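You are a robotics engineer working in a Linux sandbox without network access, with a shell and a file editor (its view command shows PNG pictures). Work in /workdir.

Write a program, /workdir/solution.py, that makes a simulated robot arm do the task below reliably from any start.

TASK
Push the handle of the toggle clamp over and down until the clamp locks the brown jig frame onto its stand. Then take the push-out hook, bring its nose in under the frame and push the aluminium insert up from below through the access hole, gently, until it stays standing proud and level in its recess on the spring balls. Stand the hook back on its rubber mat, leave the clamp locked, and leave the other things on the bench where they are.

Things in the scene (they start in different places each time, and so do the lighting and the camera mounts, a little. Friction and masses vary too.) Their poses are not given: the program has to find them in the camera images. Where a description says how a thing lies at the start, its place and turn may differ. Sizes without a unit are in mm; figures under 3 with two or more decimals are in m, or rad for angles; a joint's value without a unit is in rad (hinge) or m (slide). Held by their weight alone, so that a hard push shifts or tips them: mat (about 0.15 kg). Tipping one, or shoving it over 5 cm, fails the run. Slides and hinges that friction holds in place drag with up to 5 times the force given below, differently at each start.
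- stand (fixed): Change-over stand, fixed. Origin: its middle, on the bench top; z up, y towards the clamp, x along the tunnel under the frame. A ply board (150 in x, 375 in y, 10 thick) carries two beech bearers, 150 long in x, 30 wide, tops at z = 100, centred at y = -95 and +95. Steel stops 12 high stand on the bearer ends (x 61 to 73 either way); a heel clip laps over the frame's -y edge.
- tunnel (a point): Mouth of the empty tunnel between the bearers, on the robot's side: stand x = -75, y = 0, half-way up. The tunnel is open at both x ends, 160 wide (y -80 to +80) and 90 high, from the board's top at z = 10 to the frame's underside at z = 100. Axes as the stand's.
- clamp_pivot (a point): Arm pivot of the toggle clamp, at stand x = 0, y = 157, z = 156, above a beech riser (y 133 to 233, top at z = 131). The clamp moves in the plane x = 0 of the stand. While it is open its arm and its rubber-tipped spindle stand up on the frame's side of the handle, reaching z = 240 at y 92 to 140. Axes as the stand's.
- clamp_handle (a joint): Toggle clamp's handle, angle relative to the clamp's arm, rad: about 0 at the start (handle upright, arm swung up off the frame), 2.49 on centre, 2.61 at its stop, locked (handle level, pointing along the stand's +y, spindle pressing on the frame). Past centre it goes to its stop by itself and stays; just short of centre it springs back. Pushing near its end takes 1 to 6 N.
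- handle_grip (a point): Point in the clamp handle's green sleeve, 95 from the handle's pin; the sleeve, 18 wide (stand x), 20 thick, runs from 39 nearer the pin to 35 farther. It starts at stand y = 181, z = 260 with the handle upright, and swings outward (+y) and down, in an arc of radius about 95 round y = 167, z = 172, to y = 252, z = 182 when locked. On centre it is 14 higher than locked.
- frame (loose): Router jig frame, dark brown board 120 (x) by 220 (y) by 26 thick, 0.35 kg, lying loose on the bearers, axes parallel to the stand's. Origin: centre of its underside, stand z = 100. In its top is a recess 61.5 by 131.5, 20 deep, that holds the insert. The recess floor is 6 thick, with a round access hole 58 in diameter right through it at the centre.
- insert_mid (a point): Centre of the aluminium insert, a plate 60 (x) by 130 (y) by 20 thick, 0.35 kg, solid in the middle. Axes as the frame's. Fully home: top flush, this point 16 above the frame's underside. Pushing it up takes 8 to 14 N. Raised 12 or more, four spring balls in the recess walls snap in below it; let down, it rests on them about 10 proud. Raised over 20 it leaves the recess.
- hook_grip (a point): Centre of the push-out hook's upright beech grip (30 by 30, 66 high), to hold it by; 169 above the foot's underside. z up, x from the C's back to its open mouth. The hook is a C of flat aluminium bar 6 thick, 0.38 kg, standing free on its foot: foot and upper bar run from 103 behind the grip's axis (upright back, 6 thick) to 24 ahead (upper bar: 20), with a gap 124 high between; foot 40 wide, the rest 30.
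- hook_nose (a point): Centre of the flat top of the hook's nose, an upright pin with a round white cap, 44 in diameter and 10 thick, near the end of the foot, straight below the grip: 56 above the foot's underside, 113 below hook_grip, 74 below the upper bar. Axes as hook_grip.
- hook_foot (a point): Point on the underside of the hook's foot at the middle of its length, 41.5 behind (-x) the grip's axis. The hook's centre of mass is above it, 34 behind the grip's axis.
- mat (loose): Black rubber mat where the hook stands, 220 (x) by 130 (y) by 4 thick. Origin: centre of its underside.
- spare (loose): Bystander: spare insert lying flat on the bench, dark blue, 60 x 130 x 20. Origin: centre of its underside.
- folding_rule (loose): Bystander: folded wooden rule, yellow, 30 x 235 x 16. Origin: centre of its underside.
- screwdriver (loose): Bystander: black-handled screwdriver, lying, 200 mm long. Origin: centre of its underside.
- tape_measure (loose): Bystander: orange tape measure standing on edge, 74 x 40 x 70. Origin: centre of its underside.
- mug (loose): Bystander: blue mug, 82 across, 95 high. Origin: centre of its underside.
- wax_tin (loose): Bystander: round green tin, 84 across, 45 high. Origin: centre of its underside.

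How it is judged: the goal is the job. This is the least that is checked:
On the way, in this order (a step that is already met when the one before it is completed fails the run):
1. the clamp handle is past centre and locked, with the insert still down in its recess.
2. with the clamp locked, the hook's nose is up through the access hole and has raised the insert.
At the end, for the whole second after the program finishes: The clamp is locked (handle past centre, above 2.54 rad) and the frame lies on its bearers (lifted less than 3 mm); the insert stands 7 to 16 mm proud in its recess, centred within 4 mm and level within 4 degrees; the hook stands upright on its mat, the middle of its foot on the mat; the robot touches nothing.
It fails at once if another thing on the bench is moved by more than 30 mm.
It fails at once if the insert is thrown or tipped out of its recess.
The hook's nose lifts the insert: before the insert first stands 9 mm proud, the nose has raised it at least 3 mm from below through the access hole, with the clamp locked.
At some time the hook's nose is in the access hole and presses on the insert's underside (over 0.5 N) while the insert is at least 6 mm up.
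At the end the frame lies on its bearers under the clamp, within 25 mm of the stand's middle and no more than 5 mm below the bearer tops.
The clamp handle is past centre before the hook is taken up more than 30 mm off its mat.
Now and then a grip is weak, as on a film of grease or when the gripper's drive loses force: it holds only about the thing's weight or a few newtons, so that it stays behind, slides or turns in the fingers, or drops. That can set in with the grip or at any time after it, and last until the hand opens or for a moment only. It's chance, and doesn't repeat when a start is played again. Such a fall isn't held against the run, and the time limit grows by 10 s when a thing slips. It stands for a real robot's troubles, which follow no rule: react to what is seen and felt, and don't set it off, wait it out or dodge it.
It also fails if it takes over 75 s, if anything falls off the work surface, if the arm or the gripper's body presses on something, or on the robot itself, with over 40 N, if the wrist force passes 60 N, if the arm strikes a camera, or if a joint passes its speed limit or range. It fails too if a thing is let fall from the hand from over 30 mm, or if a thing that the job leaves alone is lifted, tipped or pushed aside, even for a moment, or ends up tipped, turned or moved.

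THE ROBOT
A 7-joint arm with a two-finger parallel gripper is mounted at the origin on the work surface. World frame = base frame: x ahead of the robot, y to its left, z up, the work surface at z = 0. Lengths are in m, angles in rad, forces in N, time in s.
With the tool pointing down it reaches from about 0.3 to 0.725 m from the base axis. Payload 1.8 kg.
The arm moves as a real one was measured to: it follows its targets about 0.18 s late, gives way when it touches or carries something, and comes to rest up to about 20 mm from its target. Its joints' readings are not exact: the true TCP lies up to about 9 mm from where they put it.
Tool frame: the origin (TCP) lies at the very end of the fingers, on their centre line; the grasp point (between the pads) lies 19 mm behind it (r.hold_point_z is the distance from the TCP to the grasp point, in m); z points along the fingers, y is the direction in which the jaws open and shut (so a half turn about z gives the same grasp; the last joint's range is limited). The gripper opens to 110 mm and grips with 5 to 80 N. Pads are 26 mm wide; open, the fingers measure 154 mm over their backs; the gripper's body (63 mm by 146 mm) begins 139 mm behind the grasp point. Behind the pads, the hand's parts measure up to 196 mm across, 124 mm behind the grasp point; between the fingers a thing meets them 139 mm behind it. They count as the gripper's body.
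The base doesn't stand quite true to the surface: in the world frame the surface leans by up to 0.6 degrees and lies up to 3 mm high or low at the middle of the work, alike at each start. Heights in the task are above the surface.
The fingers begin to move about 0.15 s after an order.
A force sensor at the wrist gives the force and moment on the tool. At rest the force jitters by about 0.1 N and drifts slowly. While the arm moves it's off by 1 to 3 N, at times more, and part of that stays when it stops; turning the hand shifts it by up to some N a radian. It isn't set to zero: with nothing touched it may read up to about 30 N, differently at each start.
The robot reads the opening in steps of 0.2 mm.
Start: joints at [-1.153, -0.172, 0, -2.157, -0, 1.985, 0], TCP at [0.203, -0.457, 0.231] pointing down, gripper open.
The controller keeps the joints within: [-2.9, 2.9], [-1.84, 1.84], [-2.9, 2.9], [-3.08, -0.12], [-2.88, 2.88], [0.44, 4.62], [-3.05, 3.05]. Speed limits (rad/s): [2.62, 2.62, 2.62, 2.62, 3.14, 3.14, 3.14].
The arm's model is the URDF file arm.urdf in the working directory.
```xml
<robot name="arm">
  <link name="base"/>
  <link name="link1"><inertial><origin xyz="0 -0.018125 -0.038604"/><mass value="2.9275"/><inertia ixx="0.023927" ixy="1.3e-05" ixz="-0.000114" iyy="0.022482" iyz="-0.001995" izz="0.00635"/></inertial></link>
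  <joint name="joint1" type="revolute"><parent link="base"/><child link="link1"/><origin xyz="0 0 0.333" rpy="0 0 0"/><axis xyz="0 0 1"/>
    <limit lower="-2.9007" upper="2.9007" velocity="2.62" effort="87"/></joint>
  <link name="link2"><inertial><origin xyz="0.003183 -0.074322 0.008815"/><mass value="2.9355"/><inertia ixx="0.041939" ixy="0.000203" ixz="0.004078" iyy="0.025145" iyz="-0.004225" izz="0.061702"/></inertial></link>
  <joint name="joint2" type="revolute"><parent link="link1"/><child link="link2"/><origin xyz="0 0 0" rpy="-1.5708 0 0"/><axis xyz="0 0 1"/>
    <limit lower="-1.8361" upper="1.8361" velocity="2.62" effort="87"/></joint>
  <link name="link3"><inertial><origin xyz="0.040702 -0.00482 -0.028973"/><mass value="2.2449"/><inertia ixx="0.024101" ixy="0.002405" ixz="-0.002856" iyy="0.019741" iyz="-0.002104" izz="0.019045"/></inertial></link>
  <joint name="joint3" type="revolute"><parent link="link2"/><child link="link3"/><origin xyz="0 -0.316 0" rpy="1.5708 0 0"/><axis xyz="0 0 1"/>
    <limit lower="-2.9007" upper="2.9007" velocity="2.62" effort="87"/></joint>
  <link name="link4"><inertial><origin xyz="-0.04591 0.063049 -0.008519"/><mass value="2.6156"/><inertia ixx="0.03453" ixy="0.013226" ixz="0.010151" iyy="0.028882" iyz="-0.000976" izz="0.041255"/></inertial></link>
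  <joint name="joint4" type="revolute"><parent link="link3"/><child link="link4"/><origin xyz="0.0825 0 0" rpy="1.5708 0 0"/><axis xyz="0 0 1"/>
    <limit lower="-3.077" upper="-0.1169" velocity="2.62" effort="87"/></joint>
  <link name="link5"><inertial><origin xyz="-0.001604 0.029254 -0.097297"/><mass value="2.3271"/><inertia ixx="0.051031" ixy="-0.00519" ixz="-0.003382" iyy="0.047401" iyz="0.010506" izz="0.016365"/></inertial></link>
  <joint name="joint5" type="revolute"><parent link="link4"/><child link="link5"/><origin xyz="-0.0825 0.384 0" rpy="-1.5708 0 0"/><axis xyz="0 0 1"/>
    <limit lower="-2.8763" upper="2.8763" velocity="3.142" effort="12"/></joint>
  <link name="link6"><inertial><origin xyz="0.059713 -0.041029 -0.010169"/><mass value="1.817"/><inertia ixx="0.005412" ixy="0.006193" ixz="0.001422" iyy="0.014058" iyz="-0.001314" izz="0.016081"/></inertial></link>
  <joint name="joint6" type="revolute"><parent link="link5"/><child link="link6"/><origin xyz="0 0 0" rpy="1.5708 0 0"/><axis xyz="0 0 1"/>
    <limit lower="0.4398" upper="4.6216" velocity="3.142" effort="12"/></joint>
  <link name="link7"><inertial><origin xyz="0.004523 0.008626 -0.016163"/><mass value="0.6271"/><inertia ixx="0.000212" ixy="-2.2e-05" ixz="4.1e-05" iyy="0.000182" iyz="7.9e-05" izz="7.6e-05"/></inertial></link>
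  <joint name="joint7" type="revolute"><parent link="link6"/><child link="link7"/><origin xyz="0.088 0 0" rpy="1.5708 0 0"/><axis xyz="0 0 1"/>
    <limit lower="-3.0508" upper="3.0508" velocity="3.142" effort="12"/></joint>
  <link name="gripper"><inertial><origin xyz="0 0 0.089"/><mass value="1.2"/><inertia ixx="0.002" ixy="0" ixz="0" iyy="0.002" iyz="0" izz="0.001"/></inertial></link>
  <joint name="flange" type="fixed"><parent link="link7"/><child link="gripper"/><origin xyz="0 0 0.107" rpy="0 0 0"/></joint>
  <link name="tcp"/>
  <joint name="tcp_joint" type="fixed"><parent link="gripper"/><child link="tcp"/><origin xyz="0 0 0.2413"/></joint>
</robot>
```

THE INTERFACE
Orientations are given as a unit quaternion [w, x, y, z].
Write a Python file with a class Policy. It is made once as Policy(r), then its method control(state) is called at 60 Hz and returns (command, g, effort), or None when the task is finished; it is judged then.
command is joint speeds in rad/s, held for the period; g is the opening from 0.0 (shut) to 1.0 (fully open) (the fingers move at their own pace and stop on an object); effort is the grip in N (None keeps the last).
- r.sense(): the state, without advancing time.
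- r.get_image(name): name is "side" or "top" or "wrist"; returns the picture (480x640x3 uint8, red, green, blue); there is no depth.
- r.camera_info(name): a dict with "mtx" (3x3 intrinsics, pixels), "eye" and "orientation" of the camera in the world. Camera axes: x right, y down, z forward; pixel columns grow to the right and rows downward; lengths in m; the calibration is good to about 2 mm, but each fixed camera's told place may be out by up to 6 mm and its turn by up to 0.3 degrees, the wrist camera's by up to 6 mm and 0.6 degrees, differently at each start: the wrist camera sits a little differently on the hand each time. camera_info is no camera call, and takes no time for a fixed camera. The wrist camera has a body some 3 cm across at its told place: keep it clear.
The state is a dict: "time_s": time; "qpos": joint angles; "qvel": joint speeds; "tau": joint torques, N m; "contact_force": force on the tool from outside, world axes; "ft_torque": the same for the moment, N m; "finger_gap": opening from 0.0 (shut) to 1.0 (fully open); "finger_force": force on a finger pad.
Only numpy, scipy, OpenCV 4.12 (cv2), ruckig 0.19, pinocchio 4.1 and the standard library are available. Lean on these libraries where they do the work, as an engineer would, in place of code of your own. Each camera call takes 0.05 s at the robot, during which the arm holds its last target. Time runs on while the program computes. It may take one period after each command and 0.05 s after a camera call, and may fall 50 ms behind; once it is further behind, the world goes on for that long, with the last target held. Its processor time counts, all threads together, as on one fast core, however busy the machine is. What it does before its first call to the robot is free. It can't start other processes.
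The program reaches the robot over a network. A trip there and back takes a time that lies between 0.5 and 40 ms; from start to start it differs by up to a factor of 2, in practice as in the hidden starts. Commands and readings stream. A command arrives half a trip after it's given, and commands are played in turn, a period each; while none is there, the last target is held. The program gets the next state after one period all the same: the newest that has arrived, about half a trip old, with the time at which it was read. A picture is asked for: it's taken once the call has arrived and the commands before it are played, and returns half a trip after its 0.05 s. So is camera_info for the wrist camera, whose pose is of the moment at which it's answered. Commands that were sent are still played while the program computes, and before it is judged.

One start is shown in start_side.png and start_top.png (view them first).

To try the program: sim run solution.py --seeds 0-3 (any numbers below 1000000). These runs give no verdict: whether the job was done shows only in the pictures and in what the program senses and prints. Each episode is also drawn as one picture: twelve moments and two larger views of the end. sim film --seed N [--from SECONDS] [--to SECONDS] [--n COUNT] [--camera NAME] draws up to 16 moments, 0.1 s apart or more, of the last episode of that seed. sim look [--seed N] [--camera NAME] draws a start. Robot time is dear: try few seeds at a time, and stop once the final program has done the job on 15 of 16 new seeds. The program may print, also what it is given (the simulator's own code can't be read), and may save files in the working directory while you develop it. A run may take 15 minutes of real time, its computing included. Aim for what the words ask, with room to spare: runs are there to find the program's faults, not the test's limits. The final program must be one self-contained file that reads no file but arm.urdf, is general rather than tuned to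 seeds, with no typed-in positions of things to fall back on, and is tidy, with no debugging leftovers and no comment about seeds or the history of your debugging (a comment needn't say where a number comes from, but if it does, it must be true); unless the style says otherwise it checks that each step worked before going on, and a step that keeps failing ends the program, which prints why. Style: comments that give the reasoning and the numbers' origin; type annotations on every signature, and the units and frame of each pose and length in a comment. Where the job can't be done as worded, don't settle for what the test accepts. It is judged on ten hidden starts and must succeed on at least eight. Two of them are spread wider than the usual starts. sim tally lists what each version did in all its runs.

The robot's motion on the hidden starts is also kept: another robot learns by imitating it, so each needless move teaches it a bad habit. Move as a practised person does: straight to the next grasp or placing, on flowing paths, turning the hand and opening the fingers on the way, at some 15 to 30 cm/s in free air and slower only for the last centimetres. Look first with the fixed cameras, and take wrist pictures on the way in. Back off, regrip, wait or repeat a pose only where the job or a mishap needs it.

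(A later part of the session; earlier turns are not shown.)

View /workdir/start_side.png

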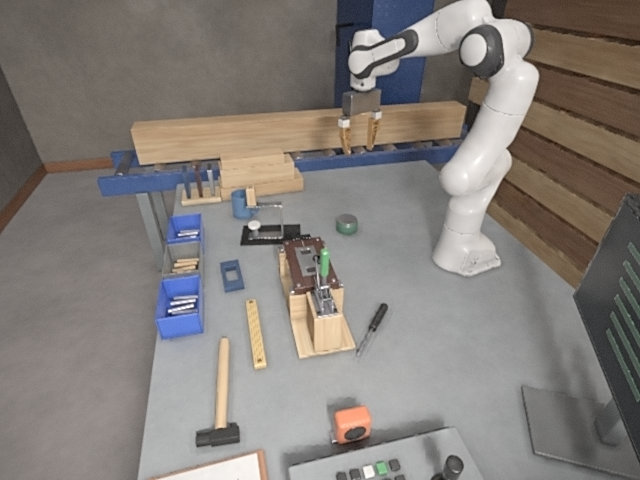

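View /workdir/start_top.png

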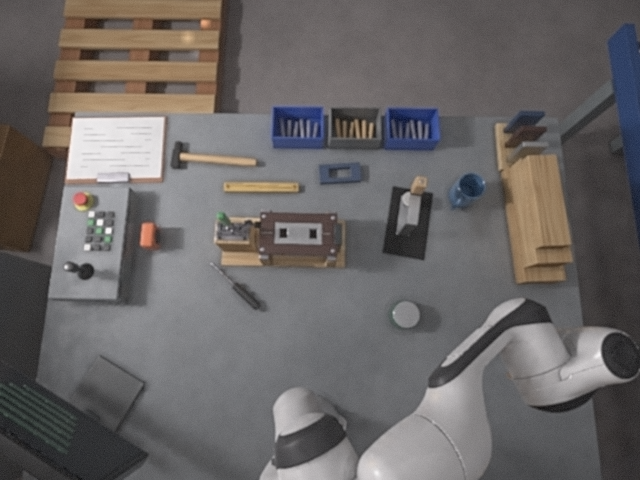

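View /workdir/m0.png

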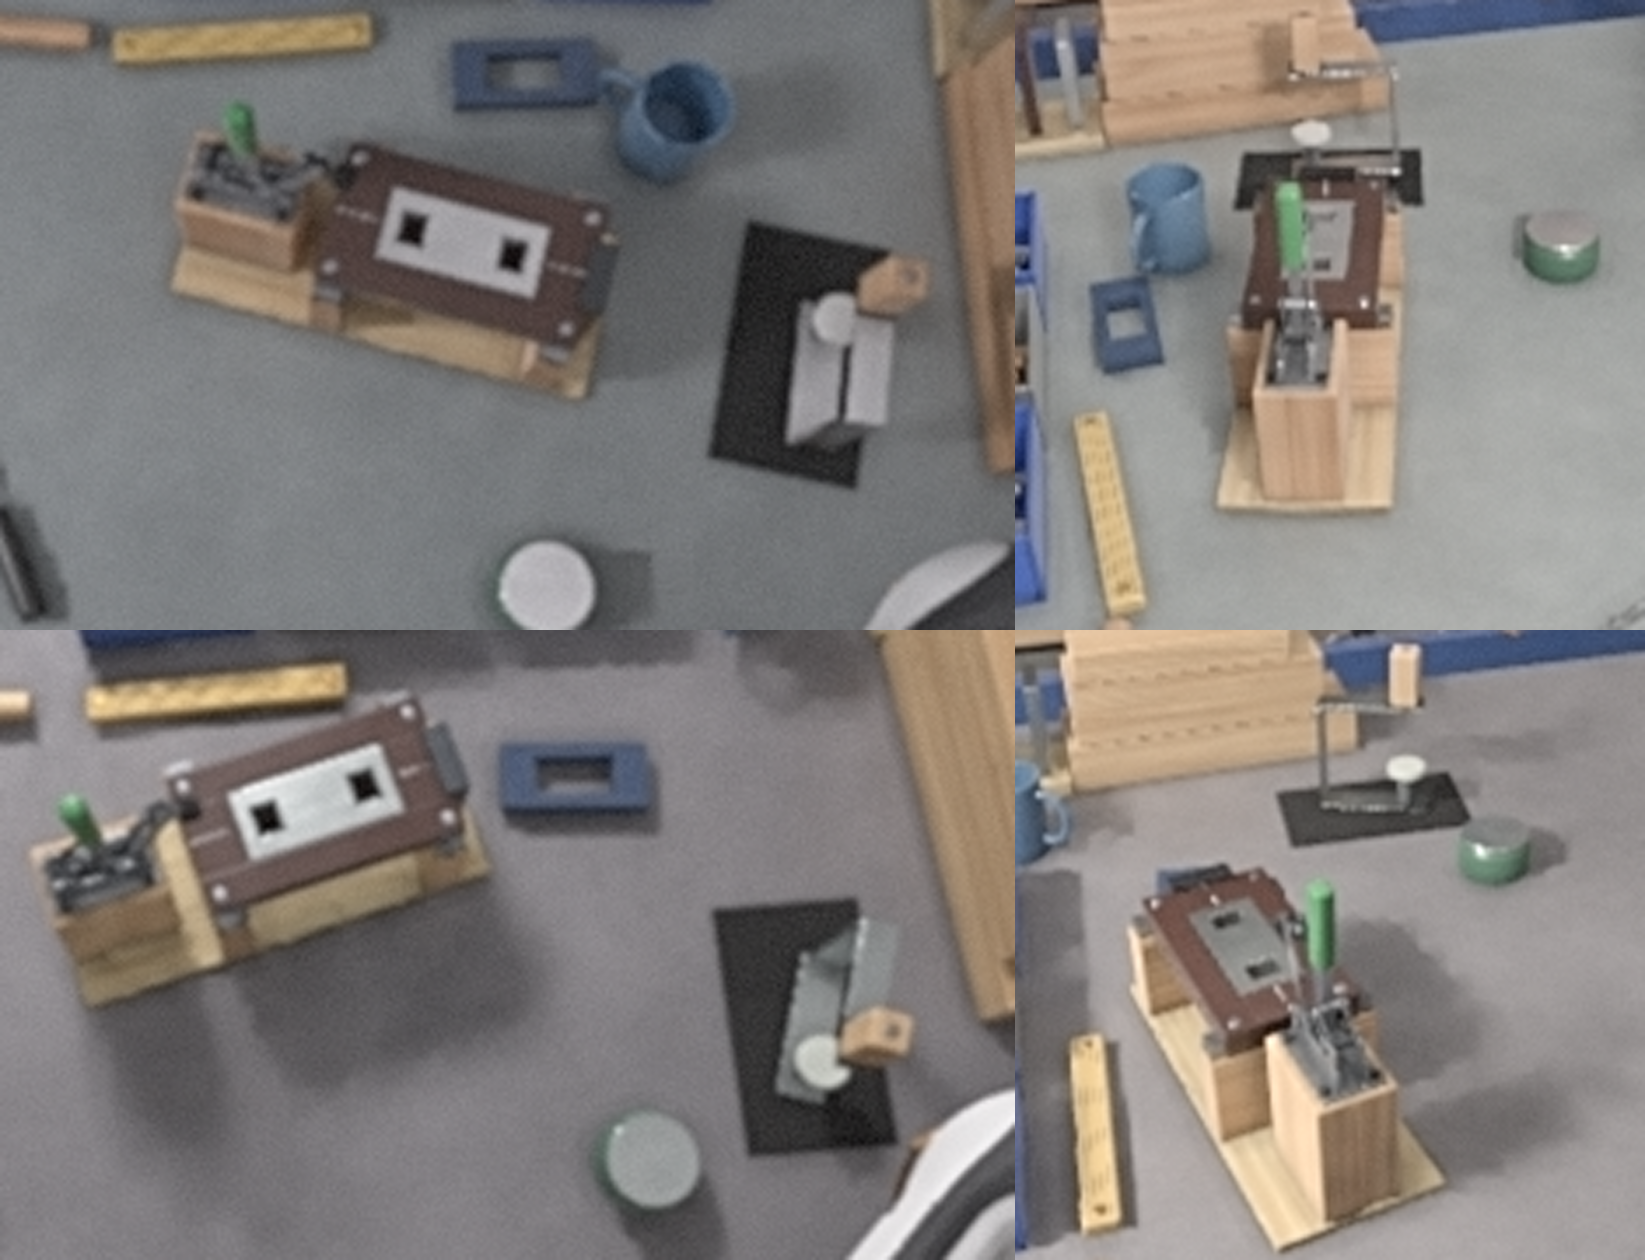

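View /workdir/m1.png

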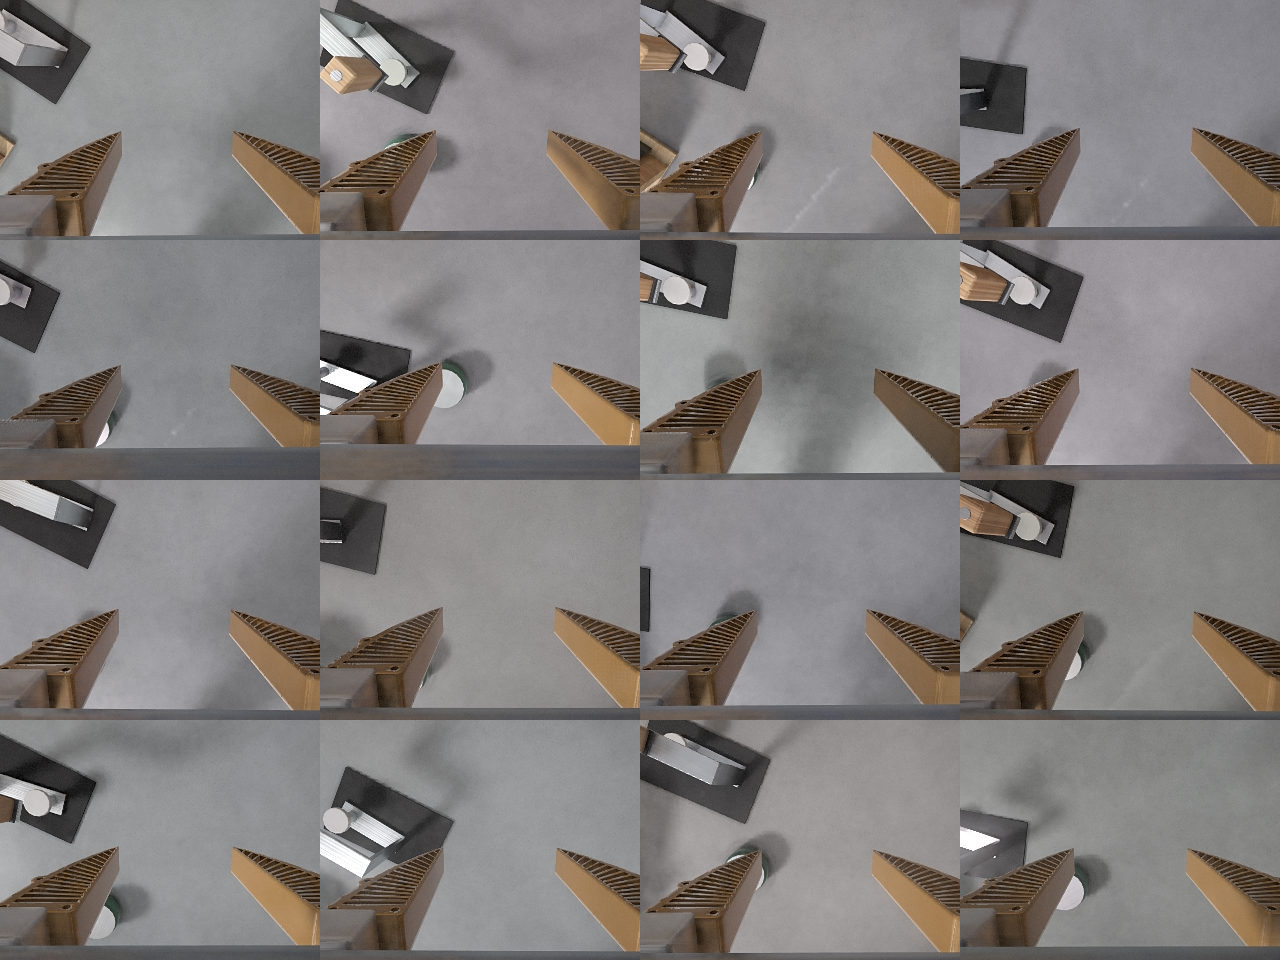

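```bash
cd /workdir; cat > a1.py <<'E'
import pickle,cv2,numpy as np,pinocchio as pin
from scipy.spatial.transform import Rotation as Ro
m=pin.buildModelFromUrdf('arm.urdf');d=m.createData();f=m.getFrameId('tcp')
np.set_printoptions(precision=5,suppress=True)
for i in range(3):
    D=pickle.load(open(f'd/s{i}.pkl','rb'))
    pin.framesForwardKinematics(m,d,D['state']['qpos']);T=d.oMf[f].homogeneous
    c=D['wrist'][1];C=np.eye(4);C[:3,:3]=Ro.from_quat(np.roll(c['orientation'],-1)).as_matrix();C[:3,3]=c['eye']
    print(T,np.linalg.inv(T)@C)
D=pickle.load(open(f'd/s1.pkl','rb'))
cv2.imwrite('m0.png',cv2.resize(D['wrist'][0][...,::-1],None,fx=2.5,fy=2.5,interpolation=cv2.INTER_CUBIC))
rows=[]
for i in range(24):
    D=pickle.load(open(f'd/s{i}.pkl','rb'))
    rows.append(cv2.resize(D['side'][0][150:290,200:380,::-1],None,fx=1.5,fy=1.5,interpolation=cv2.INTER_CUBIC))
cv2.imwrite('m1.png',np.vstack([np.hstack(rows[r*6:r*6+6]) for r in range(4)]))
E
python3 a1.py
```

View /workdir/m0.png

View /workdir/m1.png

```text
[[ 0.40578 -0.91397 -0.00088  0.20269]
 [-0.91397 -0.40578  0.00198 -0.45653]
 [-0.00217 -0.      -1.       0.23001]
 [ 0.       0.       0.       1.     ]] [[-0.00038 -0.97827 -0.20733  0.06759]
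 [ 1.      -0.00035 -0.00015 -0.01728]
 [ 0.00008 -0.20733  0.97827 -0.22069]
 [ 0.       0.       0.       1.     ]]
[[ 0.40576 -0.91398 -0.00087  0.20268]
 [-0.91398 -0.40576  0.00196 -0.45654]
 [-0.00215 -0.00001 -1.       0.23002]
 [ 0.       0.       0.       1.     ]] [[-0.00036 -0.97827 -0.20735  0.06759]
 [ 1.      -0.00034 -0.00015 -0.0173 ]
 [ 0.00008 -0.20735  0.97827 -0.22068]
 [ 0.       0.       0.       1.     ]]
[[ 0.40575 -0.91399 -0.00083  0.20268]
 [-0.91398 -0.40575  0.00193 -0.45655]
 [-0.0021  -0.00002 -1.       0.23003]
 [ 0.       0.       0.       1.     ]] [[-0.00034 -0.97826 -0.20739  0.06759]
 [ 1.      -0.00032 -0.00013 -0.0173 ]
 [ 0.00006 -0.20739  0.97826 -0.22067]
 [ 0.       0.       0.       1.     ]]
```

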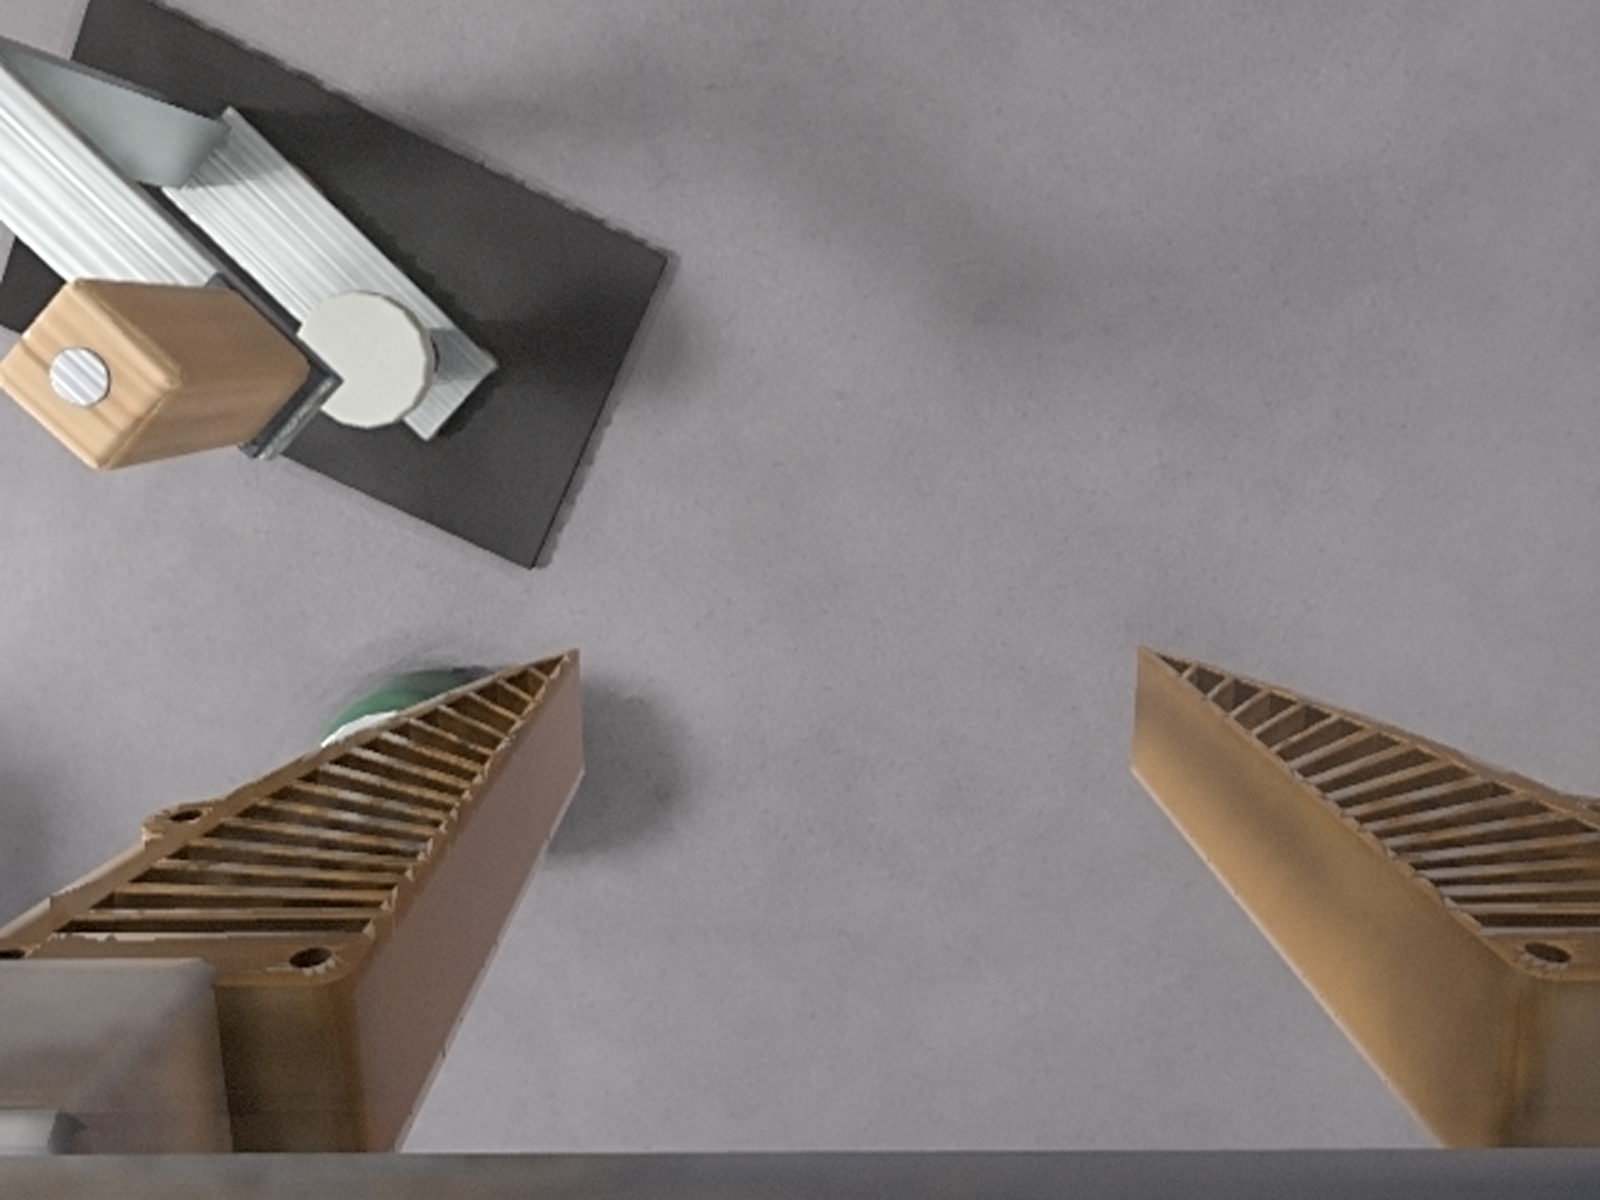

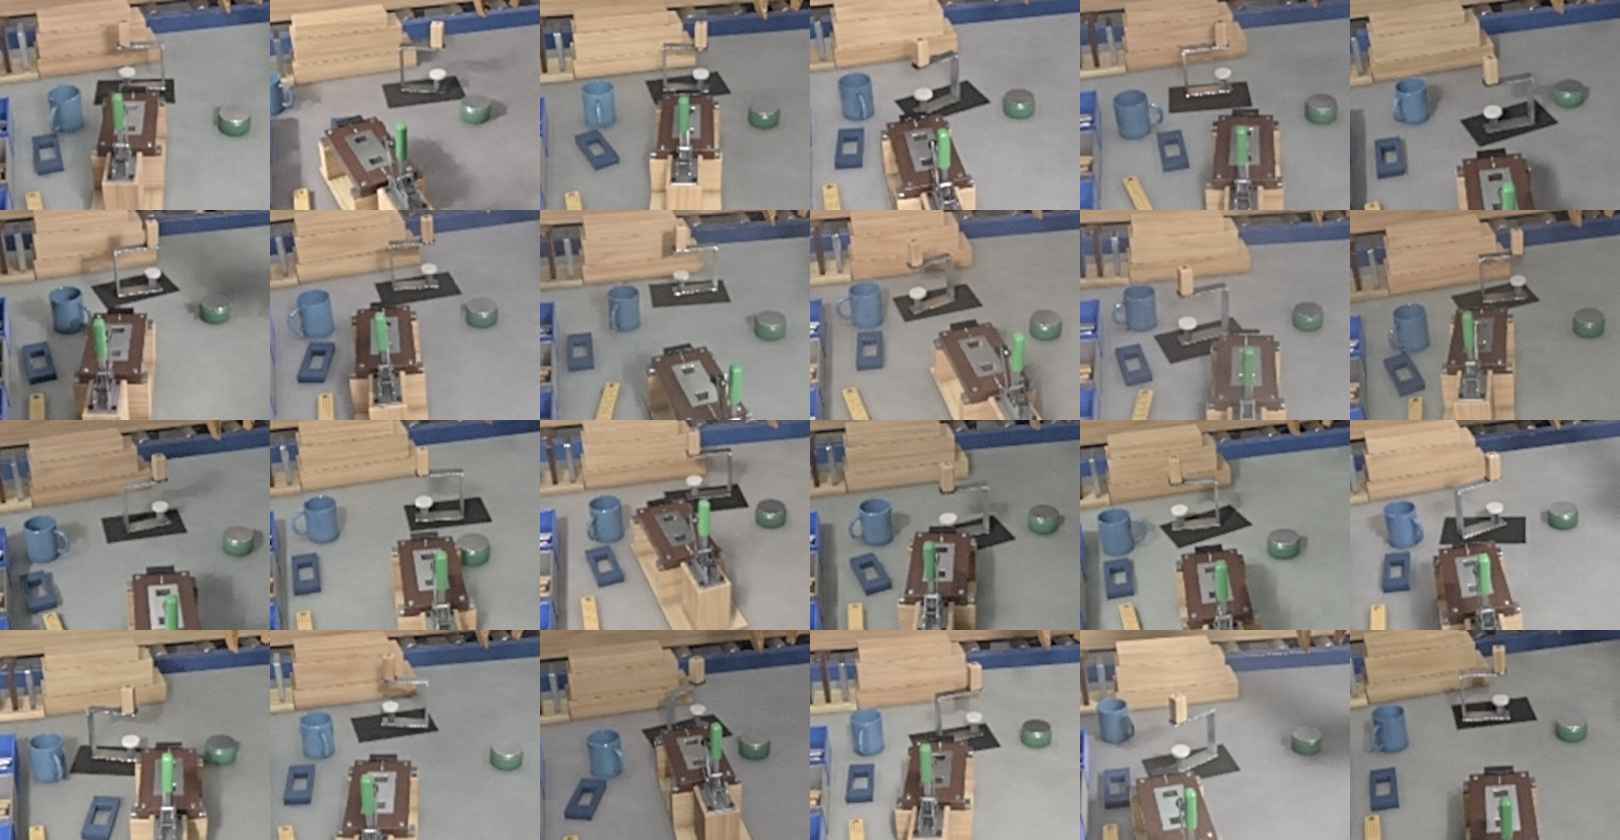

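```bash
cd /workdir; cat > vis.py <<'E'
from __future__ import annotations

from dataclasses import dataclass, field
from typing import Any, Callable, Generator, Optional, Sequence

import cv2
import numpy as np
import pinocchio as pin

Array = np.ndarray
MM = 1e-3
DEG = np.pi / 180
cv2.setNumThreads(1)  # the processor time of all threads counts, so more of them gain nothing


# ---------------------------------------------------------------------------------------------
# Poses are 4x4 matrices, in m, that take points from a thing's own frame to its parent's.
# ---------------------------------------------------------------------------------------------

def upright(xyz: Sequence[float], yaw: float = 0.0) -> Array:
    """Pose at xyz (m), turned by yaw (rad) about the parent's z."""
    return pin.SE3(pin.exp3(np.array([0.0, 0.0, yaw])), np.array(xyz, float)).homogeneous


def apply(pose: Array, points: Any) -> Array:
    """Points (m) given in the pose's own frame, in its parent's frame."""
    return np.asarray(points, float) @ pose[:3, :3].T + pose[:3, 3]


def yaw_of(pose: Array) -> float:
    """Heading (rad) of the pose's x axis in the parent's xy plane."""
    return float(np.arctan2(pose[1, 0], pose[0, 0]))


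def tilt_of(pose: Array) -> float:
    """Angle (rad) between the pose's z axis and its parent's."""
    return float(np.arccos(np.clip(pose[2, 2], -1.0, 1.0)))


def wrap(angle: float, period: float = 2 * np.pi) -> float:
    """The angle (rad) brought within half a period of zero."""
    return (angle + period / 2) % period - period / 2


# ---------------------------------------------------------------------------------------------
# Vision: edge models of the things, matched to the pictures
# ---------------------------------------------------------------------------------------------

DIRECTIONS = 8  # edge directions told apart by the search; the colour cues follow them
BEECH, BROWN, DARK, PALE = range(DIRECTIONS, DIRECTIONS + 4)


class Shape:
    """What a thing looks like. Built in mm and kept in m, in the thing's own frame."""

    def __init__(self) -> None:
        self.points = np.zeros((0, 3))      # samples along the edges
        self.tangents = np.zeros((0, 3))
        self.spots = np.zeros((0, 3))       # surface points of known colour
        self.colours = np.zeros(0, int)
        self.solids = np.zeros((0, 2, 3))   # low and high corners of boxes that block the view

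    def line(self, a: Sequence[float], b: Sequence[float], step: float) -> Shape:
        span = np.subtract(b, a)
        length = np.linalg.norm(span)
        count = max(2, int(length / step))
        along = (np.arange(count)[:, None] + 1.0) / (count + 1)  # corners have no direction
        self.points = np.vstack([self.points, (a + along * span) * MM])
        self.tangents = np.vstack([self.tangents, np.tile(span / length, (count, 1))])
        return self

    def rectangle(self, x: Sequence[float], y: Sequence[float], z: float, step: float) -> Shape:
        for i in (0, 1):
            self.line((x[0], y[i], z), (x[1], y[i], z), step)
            self.line((x[i], y[0], z), (x[i], y[1], z), step)
        return self

    def posts(self, x: Sequence[float], y: Sequence[float], z: Sequence[float], step: float) -> Shape:
        for u in x:
            for v in y:
                self.line((u, v, z[0]), (u, v, z[1]), step)
        return self

    def circle(self, radius: float, z: float, count: int) -> Shape:
        a = np.linspace(0, 2 * np.pi, count, endpoint=False)
        ring = np.c_[radius * np.cos(a), radius * np.sin(a), np.full(count, z)]
        self.points = np.vstack([self.points, ring * MM])
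        self.tangents = np.vstack([self.tangents, np.c_[-np.sin(a), np.cos(a), np.zeros(count)]])
        return self

    def paint(self, colour: int, x: Sequence[float], y: Sequence[float], z: Sequence[float]) -> Shape:
        grid = np.stack(np.meshgrid(x, y, z), -1).reshape(-1, 3)
        self.spots = np.vstack([self.spots, grid * MM])
        self.colours = np.r_[self.colours, np.full(len(grid), colour)]
        return self

    def solid(self, x: Sequence[float], y: Sequence[float], z: Sequence[float]) -> Shape:
        box = np.sort(np.array([x, y, z], float).T, axis=0) * MM
        self.solids = np.concatenate([self.solids, box[None]])
        return self

    def hides(self, pose: Array, eye: Array, points: Array) -> Array:
        """Which points lie behind this thing's solids, seen from eye (all in the world, m)."""
        inverse = np.linalg.inv(pose)
        origin = apply(inverse, eye)
        rays = apply(inverse, points) - origin + 1e-12
        # The boxes are shrunk a little, so that they don't hide their own edges.
        boxes = self.solids + np.array([[0.4], [-0.4]]) * MM - origin
        low, high = boxes[:, 0, :, None] / rays.T, boxes[:, 1, :, None] / rays.T
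        enter, leave = np.minimum(low, high).max(1), np.maximum(low, high).min(1)
        return ((enter < leave) & (enter < 1.0) & (leave > 0.0)).any(0)


@dataclass
class Fit:
    pose: Array      # world
    support: float   # share of the edge samples in view that lie on an edge of the picture
    count: int       # number of those that do


@dataclass
class View:
    """A picture with its camera."""
    rgb: Array
    mtx: Array
    pose: Array                                                        # camera in the world
    blockers: list[tuple[Shape, Array]] = field(default_factory=list)  # with their world poses

    def __post_init__(self) -> None:
        self.smooth = cv2.GaussianBlur(self.rgb.astype(np.float32), (0, 0), 0.7)

    def project(self, points: Array) -> Array:
        """Pixels of world points (m)."""
        h = (points - self.pose[:3, 3]) @ (self.pose[:3, :3] @ self.mtx.T)
        return h[..., :2] / np.maximum(h[..., 2:], 1e-3)

    def motion(self, points: Array) -> Array:
        """Pixels moved per m that each world point moves along the world's axes, (n, 2, 3)."""
        steps = self.project(points[:, None] + 1e-5 * np.eye(3)) - self.project(points)[:, None]
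        return steps.transpose(0, 2, 1) / 1e-5

    def sees(self, points: Array, others: Sequence[tuple[Shape, Array]] = ()) -> Array:
        """Which world points (m) are in the picture with nothing known in front of them."""
        uv = self.project(points)
        seen = ((uv > 3) & (uv < np.array(self.rgb.shape[1::-1]) - 4)).all(1)
        for shape, pose in [*self.blockers, *others]:
            seen &= ~shape.hides(pose, self.pose[:3, 3], points)
        return seen

    def edges(self, shape: Shape, pose: Array) -> tuple[Array, Array, Array]:
        """The shape's visible edge samples: world points (m), pixel motion, normals in the picture."""
        points = apply(pose, shape.points)
        seen = self.sees(points, [(shape, pose)])
        motion = self.motion(points[seen])
        along = np.einsum("nij,nj->ni", motion, shape.tangents[seen] @ pose[:3, :3].T)
        normals = along[:, ::-1] * [1, -1] / (np.linalg.norm(along, axis=1, keepdims=True) + 1e-9)
        return points[seen], motion, normals


def colour_cues(rgb: Array) -> Array:
    """How beech, brown, dark and pale each pixel is, 0 to 1, whatever the light: (4, rows, columns)."""
    r, g, b = cv2.split(rgb.astype(np.float32))
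    total = r + g + b + 1.0
    red, yellow = (r - g) / total, (g - b) / total
    level = total / np.median(total[::8, ::8])  # the grey bench fills most of every picture
    ramps = [np.minimum((red - 0.03) / 0.03, (yellow - 0.025) / 0.025),
             np.minimum(np.minimum((red - 0.035) / 0.03, (0.05 - yellow) / 0.025), (1.2 - level) / 0.3),
             np.minimum((0.65 - level) / 0.2, (0.12 - np.abs(red) - np.abs(yellow)) / 0.04),
             np.minimum((level - 1.05) / 0.3, (0.09 - np.abs(red) - np.abs(yellow)) / 0.04)]
    return np.clip(ramps, 0.0, 1.0)


def cue_maps(view: View, shrink: int) -> Array:
    """Edge strength in each direction and the colour cues, 0 to 1, in the picture shrunk by a factor."""
    rgb = cv2.resize(view.smooth, None, fx=1 / shrink, fy=1 / shrink, interpolation=cv2.INTER_AREA)
    gx, gy = cv2.spatialGradient(cv2.convertScaleAbs(rgb[..., 0]))
    gx, gy = gx.astype(np.float32), gy.astype(np.float32)
    norm = cv2.magnitude(gx, gy) + 60.0  # strong and weak edges count nearly alike, noise doesn't
    gx, gy = gx / norm, gy / norm
    maps = []
    for angle in np.arange(DIRECTIONS) * np.pi / DIRECTIONS:
        c, s = float(np.cos(angle)), float(np.sin(angle))
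        aligned = np.maximum(np.abs(gx * c + gy * s) - np.abs(gy * c - gx * s), 0.0)
        maps.append(cv2.dilate(aligned, np.ones((2, 2), np.uint8), anchor=(0, 0)))
    return np.concatenate([maps, colour_cues(rgb)])


def search(views: Sequence[View], shape: Shape, guess: Array, reach: float, step: float,
           turns: Sequence[float], shrink: int = 1) -> Generator[None, None, Array]:
    """Best match among the world poses within reach (m) of guess in x and y, turned by turns (rad)."""
    axis = np.arange(-reach, reach + step / 2, step)
    shifts = np.stack(np.meshgrid(axis, axis)).reshape(2, -1).astype(np.float32)
    maps = [cue_maps(view, shrink) for view in views]
    best, best_score = guess, -1.0
    for turn in turns:
        yield
        pose = guess @ upright((0, 0, 0), turn)
        score = np.zeros(shifts.shape[1])
        for view, cues in zip(views, maps):
            points, _, normals = view.edges(shape, pose)
            spots = apply(pose, shape.spots)
            seen = view.sees(spots)
            bins = np.rint(np.arctan2(normals[:, 1], normals[:, 0]) / np.pi * DIRECTIONS).astype(int)
            layers = np.r_[bins[::2] % DIRECTIONS, shape.colours[seen]]
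            points = np.vstack([points[::2], spots[seen]])
            uv = (view.motion(points)[:, :, :2] / shrink).astype(np.float32) @ shifts
            uv += (view.project(points)[:, :, None] + 0.5) / shrink
            _, rows, columns = cues.shape
            u = np.clip(uv[:, 0].astype(np.int32), 0, columns - 1)
            v = np.clip(uv[:, 1].astype(np.int32), 0, rows - 1)
            score += cues.ravel()[(layers[:, None] * rows + v) * columns + u].sum(0) / max(len(points), 20)
        if score.max() > best_score:
            best_score = score.max()
            best = upright((*shifts[:, score.argmax()], 0.0)) @ pose
    return best


def edge_offsets(view: View, uv: Array, normals: Array, width: float) -> tuple[Array, Array]:
    """Distance (pixels) along each normal to a strong edge within about width, and whether there is one."""
    steps = np.arange(-np.ceil(2 * width) - 2, np.ceil(2 * width) + 3)
    grid = (uv[:, None] + steps[:, None] * normals[:, None]).astype(np.float32)
    profile = cv2.remap(view.smooth, grid, None, cv2.INTER_LINEAR, borderMode=cv2.BORDER_REPLICATE)
    slope = profile[:, 2:] - profile[:, :-2]
    # A change of hue is a surer sign of an outline than one of brightness, which shadows make too.
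    hue = slope - slope.mean(2, keepdims=True)
    strength = np.sqrt((slope ** 2 + 6 * hue ** 2).mean(2))
    before, here, after = strength[:, :-2], strength[:, 1:-1], strength[:, 2:]
    peaks = (here >= before) & (here > after) & (here > 7.0)  # grey levels, above the noise
    merit = peaks * np.sqrt(here) * np.exp(-0.5 * (steps[2:-2] / width) ** 2)
    pick = np.arange(len(uv)), merit.argmax(1)
    fraction = 0.5 * (after - before)[pick] / np.maximum((2 * here - before - after)[pick], 1e-3)
    return steps[2:-2][pick[1]] + np.clip(fraction, -0.5, 0.5), peaks[pick]


def refine(view: View, shape: Shape, guess: Array, sigma: Sequence[float],
           widths: Sequence[float] = (4, 3, 2, 1.5, 1.2)) -> Fit:
    """Robust Gauss-Newton fit of the shape's edges to the picture's, from the world pose guess.

    sigma: how far the pose may be off along (m) and about (rad) the world's x, y and z.
    widths: how far edges are looked for (pixels), round by round.
    """
    pose, delta = guess.copy(), np.zeros(6)
    prior = np.diag(1.0 / np.square(sigma))
    for width in widths:
        points, motion, normals = view.edges(shape, pose)
        if len(points) < 10:
            return Fit(guess, 0.0, 0)
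        offsets, found = edge_offsets(view, view.project(points), normals, width)
        across = np.einsum("ni,nij->nj", normals, motion)
        jacobian = np.c_[across, np.cross(points - pose[:3, 3], across)]
        change = np.zeros(6)
        for _ in range(4):
            # Neighbouring samples share their errors, so each counts as good to 2 pixels only.
            weights = found / (1 + ((offsets - jacobian @ change) / (0.6 * width)) ** 2) ** 2 / 2.0 ** 2
            weighted = jacobian.T * weights
            change = np.linalg.solve(weighted @ jacobian + prior, weighted @ offsets - prior @ delta)
        delta += change
        pose[:3, :3] = pin.exp3(delta[3:]) @ guess[:3, :3]
        pose[:3, 3] = guess[:3, 3] + delta[:3]
    on_edge = found & (np.abs(offsets - jacobian @ change) < 1.2)
    return Fit(pose, float(on_edge.mean()), int(on_edge.sum()))


def densest(view: View, colour: int, z: float, size: float) -> Array:
    """World point (m) at height z, within the arm's reach, with most of a colour in a square of size (m)."""
    cell = 0.005
    axis = np.arange(-0.8, 0.8, cell)
    x, y = np.meshgrid(axis[axis > 0], axis)
    points = np.stack([x, y, np.full_like(x, z)], -1)
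    flat = cv2.remap(colour_cues(view.smooth)[colour - DIRECTIONS], view.project(points).astype(np.float32),
                     None, cv2.INTER_LINEAR)
    side = int(size / cell)
    # Taking off the surroundings' share favours a patch of that size over a wide stretch of floor.
    share = cv2.blur(flat, (side, side)) - cv2.blur(flat, (2 * side, 2 * side))
    share[np.abs(np.hypot(x, y) - 0.52) > 0.25] = -1.0
    return points.reshape(-1, 3)[share.argmax()]


# The sizes are the task's. Stand frame: origin on the bench, z up, y towards the clamp.
FRAME = (Shape().rectangle((-60, 60), (-110, 110), 126, 6).rectangle((-30.4, 30.4), (-65.4, 65.4), 126, 4)
         .paint(BROWN, (-45, 45), range(-90, 91, 20), [126]).paint(BROWN, (-20, 20), (-85, 85), [126])
         .paint(PALE, (-20, 0, 20), (-10, 10), [126])
         .solid((-60, 60), (-110, 110), (100, 126)))
MAT = (Shape().rectangle((-110, 110), (-65, 65), 4, 8)
       .paint(DARK, range(-100, 101, 25), (-55, -30, 30, 55), [4]))
# Hook frame: origin under the foot on the grip's axis, z up, x towards the C's mouth.
HOOK = (Shape().rectangle((-106, 24), (-20, 20), 6, 5).rectangle((-106, 20), (-15, 15), 136, 4)
        .posts((-106, -100), (-15, 15), (6, 130), 12)
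        .rectangle((-15, 15), (-15, 15), 202, 3).posts((-15, 15), (-15, 15), (142, 202), 6)
        .circle(22, 56, 36)
        .paint(BEECH, (-8, 8), (-8, 8), (160, 180, 200)).paint(PALE, (-12, 0, 12), (-12, 0, 12), [56])
        .solid((-106, 24), (-20, 20), (0, 6)).solid((-106, -100), (-15, 15), (0, 136))
        .solid((-106, 20), (-15, 15), (130, 136)).solid((-15, 15), (-15, 15), (136, 202))
        .solid((-20, 20), (-10, 10), (46, 56)).solid((-10, 10), (-20, 20), (46, 56)))
E
cat > util.py <<'E'
import pickle,cv2,numpy as np,pinocchio as pin,time
from scipy.spatial.transform import Rotation as Ro
np.set_printoptions(precision=4,suppress=True,linewidth=170)
def campose(c):
    C=np.eye(4);C[:3,:3]=Ro.from_quat(np.roll(c['orientation'],-1)).as_matrix();C[:3,3]=c['eye'];return C
def run(g):
    try:
        while True: next(g)
    except StopIteration as e: return e.value
def draw(v,items,scale=3,box=None):
    im=cv2.resize(v.rgb[...,::-1],None,fx=scale,fy=scale,interpolation=cv2.INTER_CUBIC)
    for (sh,p),col in zip(items,[(0,0,255),(0,255,0),(255,0,0),(0,255,255)]):
        for u in v.project(v.edges(sh,p)[0]): cv2.circle(im,tuple(int(round(a)) for a in (u+.5)*scale-.5),1,col,-1)
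    if box: im=im[int(box[1]*scale):int(box[3]*scale),int(box[0]*scale):int(box[2]*scale)]
    return im
def tile(ims,n):
    ims=list(ims)
    while len(ims)%n: ims.append(np.zeros_like(ims[0]))
    return np.vstack([np.hstack(ims[i:i+n]) for i in range(0,len(ims),n)])
E
cat > a2.py <<'E'
from util import *; from vis import *
ims=[]
for i in range(24):
    D=pickle.load(open(f'd/s{i}.pkl','rb'));t=time.process_time()
    top,side=[View(D[n][0],D[n][1]['mtx'],campose(D[n][1])) for n in('top','side')]
    flat=(.01,.01,1e-4,1e-4,1e-4,.1)
    g=densest(top,BROWN,.126,.16)*[1,1,0]
    s=run(search([top],FRAME,upright(g),.048,.004,np.arange(-60,61,4)*DEG));s=refine(top,FRAME,s,flat,(2,1.5,1.2))
    g=densest(top,DARK,.004,.16)*[1,1,0]
    m=run(search([top],MAT,upright(g),.06,.004,np.arange(-90,90,4)*DEG));m=refine(top,MAT,m,flat,(2,1.5,1.2))
    h=run(search([top,side],HOOK,m.pose@upright((0,0,.004)),.1,.005,np.arange(-180,180,6)*DEG));h=refine(top,HOOK,h,flat,(2,1.5,1.2))
    hm=np.linalg.inv(m.pose)@h.pose
    print(i,[ (f.pose[:2,3],round(yaw_of(f.pose)/DEG),round(f.support,2)) for f in (s,m,h)],apply(hm,[-.0415,0,0]),round(time.process_time()-t,2))
    ims.append(draw(top,[(FRAME,s.pose),(MAT,m.pose),(HOOK,h.pose)],1.4,(230,160,520,330)))
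cv2.imwrite('m0.png',tile(ims,4))
E
python3 a2.py
```

View /workdir/m0.png

```text
0 [(array([ 0.5609, -0.1392]), -14, 0.75), (array([ 0.4996, -0.4516]), -11, 0.78), (array([ 0.5194, -0.4684]), -8, 0.85)] [-0.0187 -0.015   0.004 ] 0.45
1 [(array([ 0.6174, -0.0421]), 13, 0.89), (array([ 0.4091, -0.447 ]), -1, 0.87), (array([ 0.3707, -0.4378]), 159, 0.84)] [ 0.0006 -0.0055  0.004 ] 0.31
2 [(array([ 0.5159, -0.1265]), -12, 0.76), (array([ 0.4487, -0.4816]), 5, 0.92), (array([ 0.4158, -0.4549]), 164, 0.91)] [0.0084 0.0149 0.004 ] 0.35
3 [(array([0.5961, 0.0088]), 2, 0.76), (array([ 0.4942, -0.3468]), 16, 0.98), (array([ 0.5505, -0.307 ]), 28, 0.85)] [0.0243 0.0146 0.004 ] 0.31
4 [(array([0.5165, 0.0027]), -12, 0.88), (array([ 0.5361, -0.396 ]), -5, 0.81), (array([ 0.4935, -0.4193]), 179, 0.87)] [ 0.0009 -0.0242  0.004 ] 0.3
5 [(array([0.5478, 0.1116]), -6, 0.84), (array([ 0.431 , -0.2833]), 12, 1.0), (array([ 0.4783, -0.2598]), 4, 0.79)] [0.0099 0.0188 0.004 ] 0.3
6 [(array([ 0.5981, -0.0486]), -14, 0.76), (array([-0.0201,  0.801 ]), 69, 0.46), (array([-0.1151,  0.861 ]), 3, 0.0)] [0.005  0.1481 0.004 ] 0.18
7 [(array([ 0.5852, -0.0882]), -7, 0.73), (array([ 0.4411, -0.4645]), 2, 0.8), (array([ 0.4047, -0.4703]), 171, 0.9)] [ 0.0041 -0.0124  0.004 ] 0.31
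8 [(array([0.5555, 0.0754]), 8, 0.76), (array([ 0.4646, -0.4884]), -3, 0.9), (array([ 0.4868, -0.4959]), 4, 0.81)] [-0.0187 -0.0112  0.004 ] 0.31
9 [(array([0.5026, 0.0124]), 8, 0.83), (array([ 0.5368, -0.4166]), 10, 0.9), (array([ 0.5931, -0.3822]), 23, 0.84)] [0.0209 0.0148 0.004 ] 0.31
10 [(array([0.5246, 0.0251]), -10, 0.81), (array([ 0.5777, -0.2622]), 15, 0.95), (array([ 0.6178, -0.2594]), 14, 0.89)] [-0.002 -0.007  0.004] 0.31
11 [(array([ 0.5659, -0.139 ]), -13, 0.73), (array([ 0.4643, -0.493 ]), 10, 0.88), (array([ 0.3999, -0.4809]), 177, 0.79)] [-0.0209  0.0138  0.004 ] 0.3
12 [(array([0.528, 0.101]), -9, 0.85), (array([ 0.4672, -0.3986]), -2, 0.98), (array([ 0.4207, -0.3943]), -174, 0.86)] [-0.0055  0.0087  0.004 ] 0.32
13 [(array([0.5273, 0.0256]), -7, 0.75), (array([ 0.3909, -0.3613]), -3, 0.93), (array([ 0.4576, -0.3492]), -8, 0.8)] [0.0245 0.0192 0.004 ] 0.31
14 [(array([ 0.5588, -0.1497]), 11, 0.8), (array([ 0.4304, -0.4614]), 1, 0.86), (array([ 0.4602, -0.4766]), -1, 0.85)] [-0.0119 -0.0146  0.004 ] 0.31
15 [(array([ 0.5811, -0.0293]), -13, 0.8), (array([ 0.4697, -0.2896]), 14, 0.88), (array([ 0.517 , -0.2979]), 6, 0.85)] [ 0.0028 -0.0139  0.004 ] 0.34
16 [(array([0.5593, 0.0195]), -4, 0.86), (array([ 0.5102, -0.4055]), 17, 0.87), (array([ 0.5792, -0.4104]), -3, 0.9)] [ 0.0256 -0.0104  0.004 ] 0.31
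17 [(array([0.5652, 0.0154]), -4, 0.78), (array([ 0.4707, -0.3352]), -16, 0.93), (array([ 0.438 , -0.3483]), -165, 0.89)] [ 0.0076 -0.0001  0.004 ] 0.31
18 [(array([ 0.5079, -0.0387]), -12, 0.78), (array([ 0.5855, -0.3091]), -17, 0.93), (array([ 0.5498, -0.308 ]), 158, 0.84)] [ 0.0068 -0.0129  0.004 ] 0.31
19 [(array([0.6046, 0.0124]), -12, 0.78), (array([ 0.5029, -0.4419]), 4, 0.92), (array([ 0.5115, -0.4471]), -16, 0.86)] [-0.0307  0.0085  0.004 ] 0.33
20 [(array([ 0.4903, -0.1491]), 1, 0.75), (array([ 0.4515, -0.4445]), 11, 0.92), (array([ 0.4159, -0.4681]), -147, 0.88)] [-0.0011 -0.0006  0.004 ] 0.31
21 [(array([ 0.6016, -0.0554]), -12, 0.71), (array([ 0.5193, -0.3605]), 7, 0.88), (array([ 0.4606, -0.3816]), -167, 0.84)] [-0.0195 -0.0094  0.004 ] 0.31
22 [(array([0.6469, 0.0368]), 4, 0.68), (array([-0.0532,  0.7376]), 61, 0.54), (array([0.0172, 0.7061]), 78, 0.38)] [-0.0333 -0.0891  0.004 ] 0.21
23 [(array([0.5392, 0.1006]), -11, 0.81), (array([ 0.4249, -0.4451]), -4, 0.94), (array([ 0.4109, -0.4151]), 168, 0.9)] [0.0251 0.0231 0.004 ] 0.3
```

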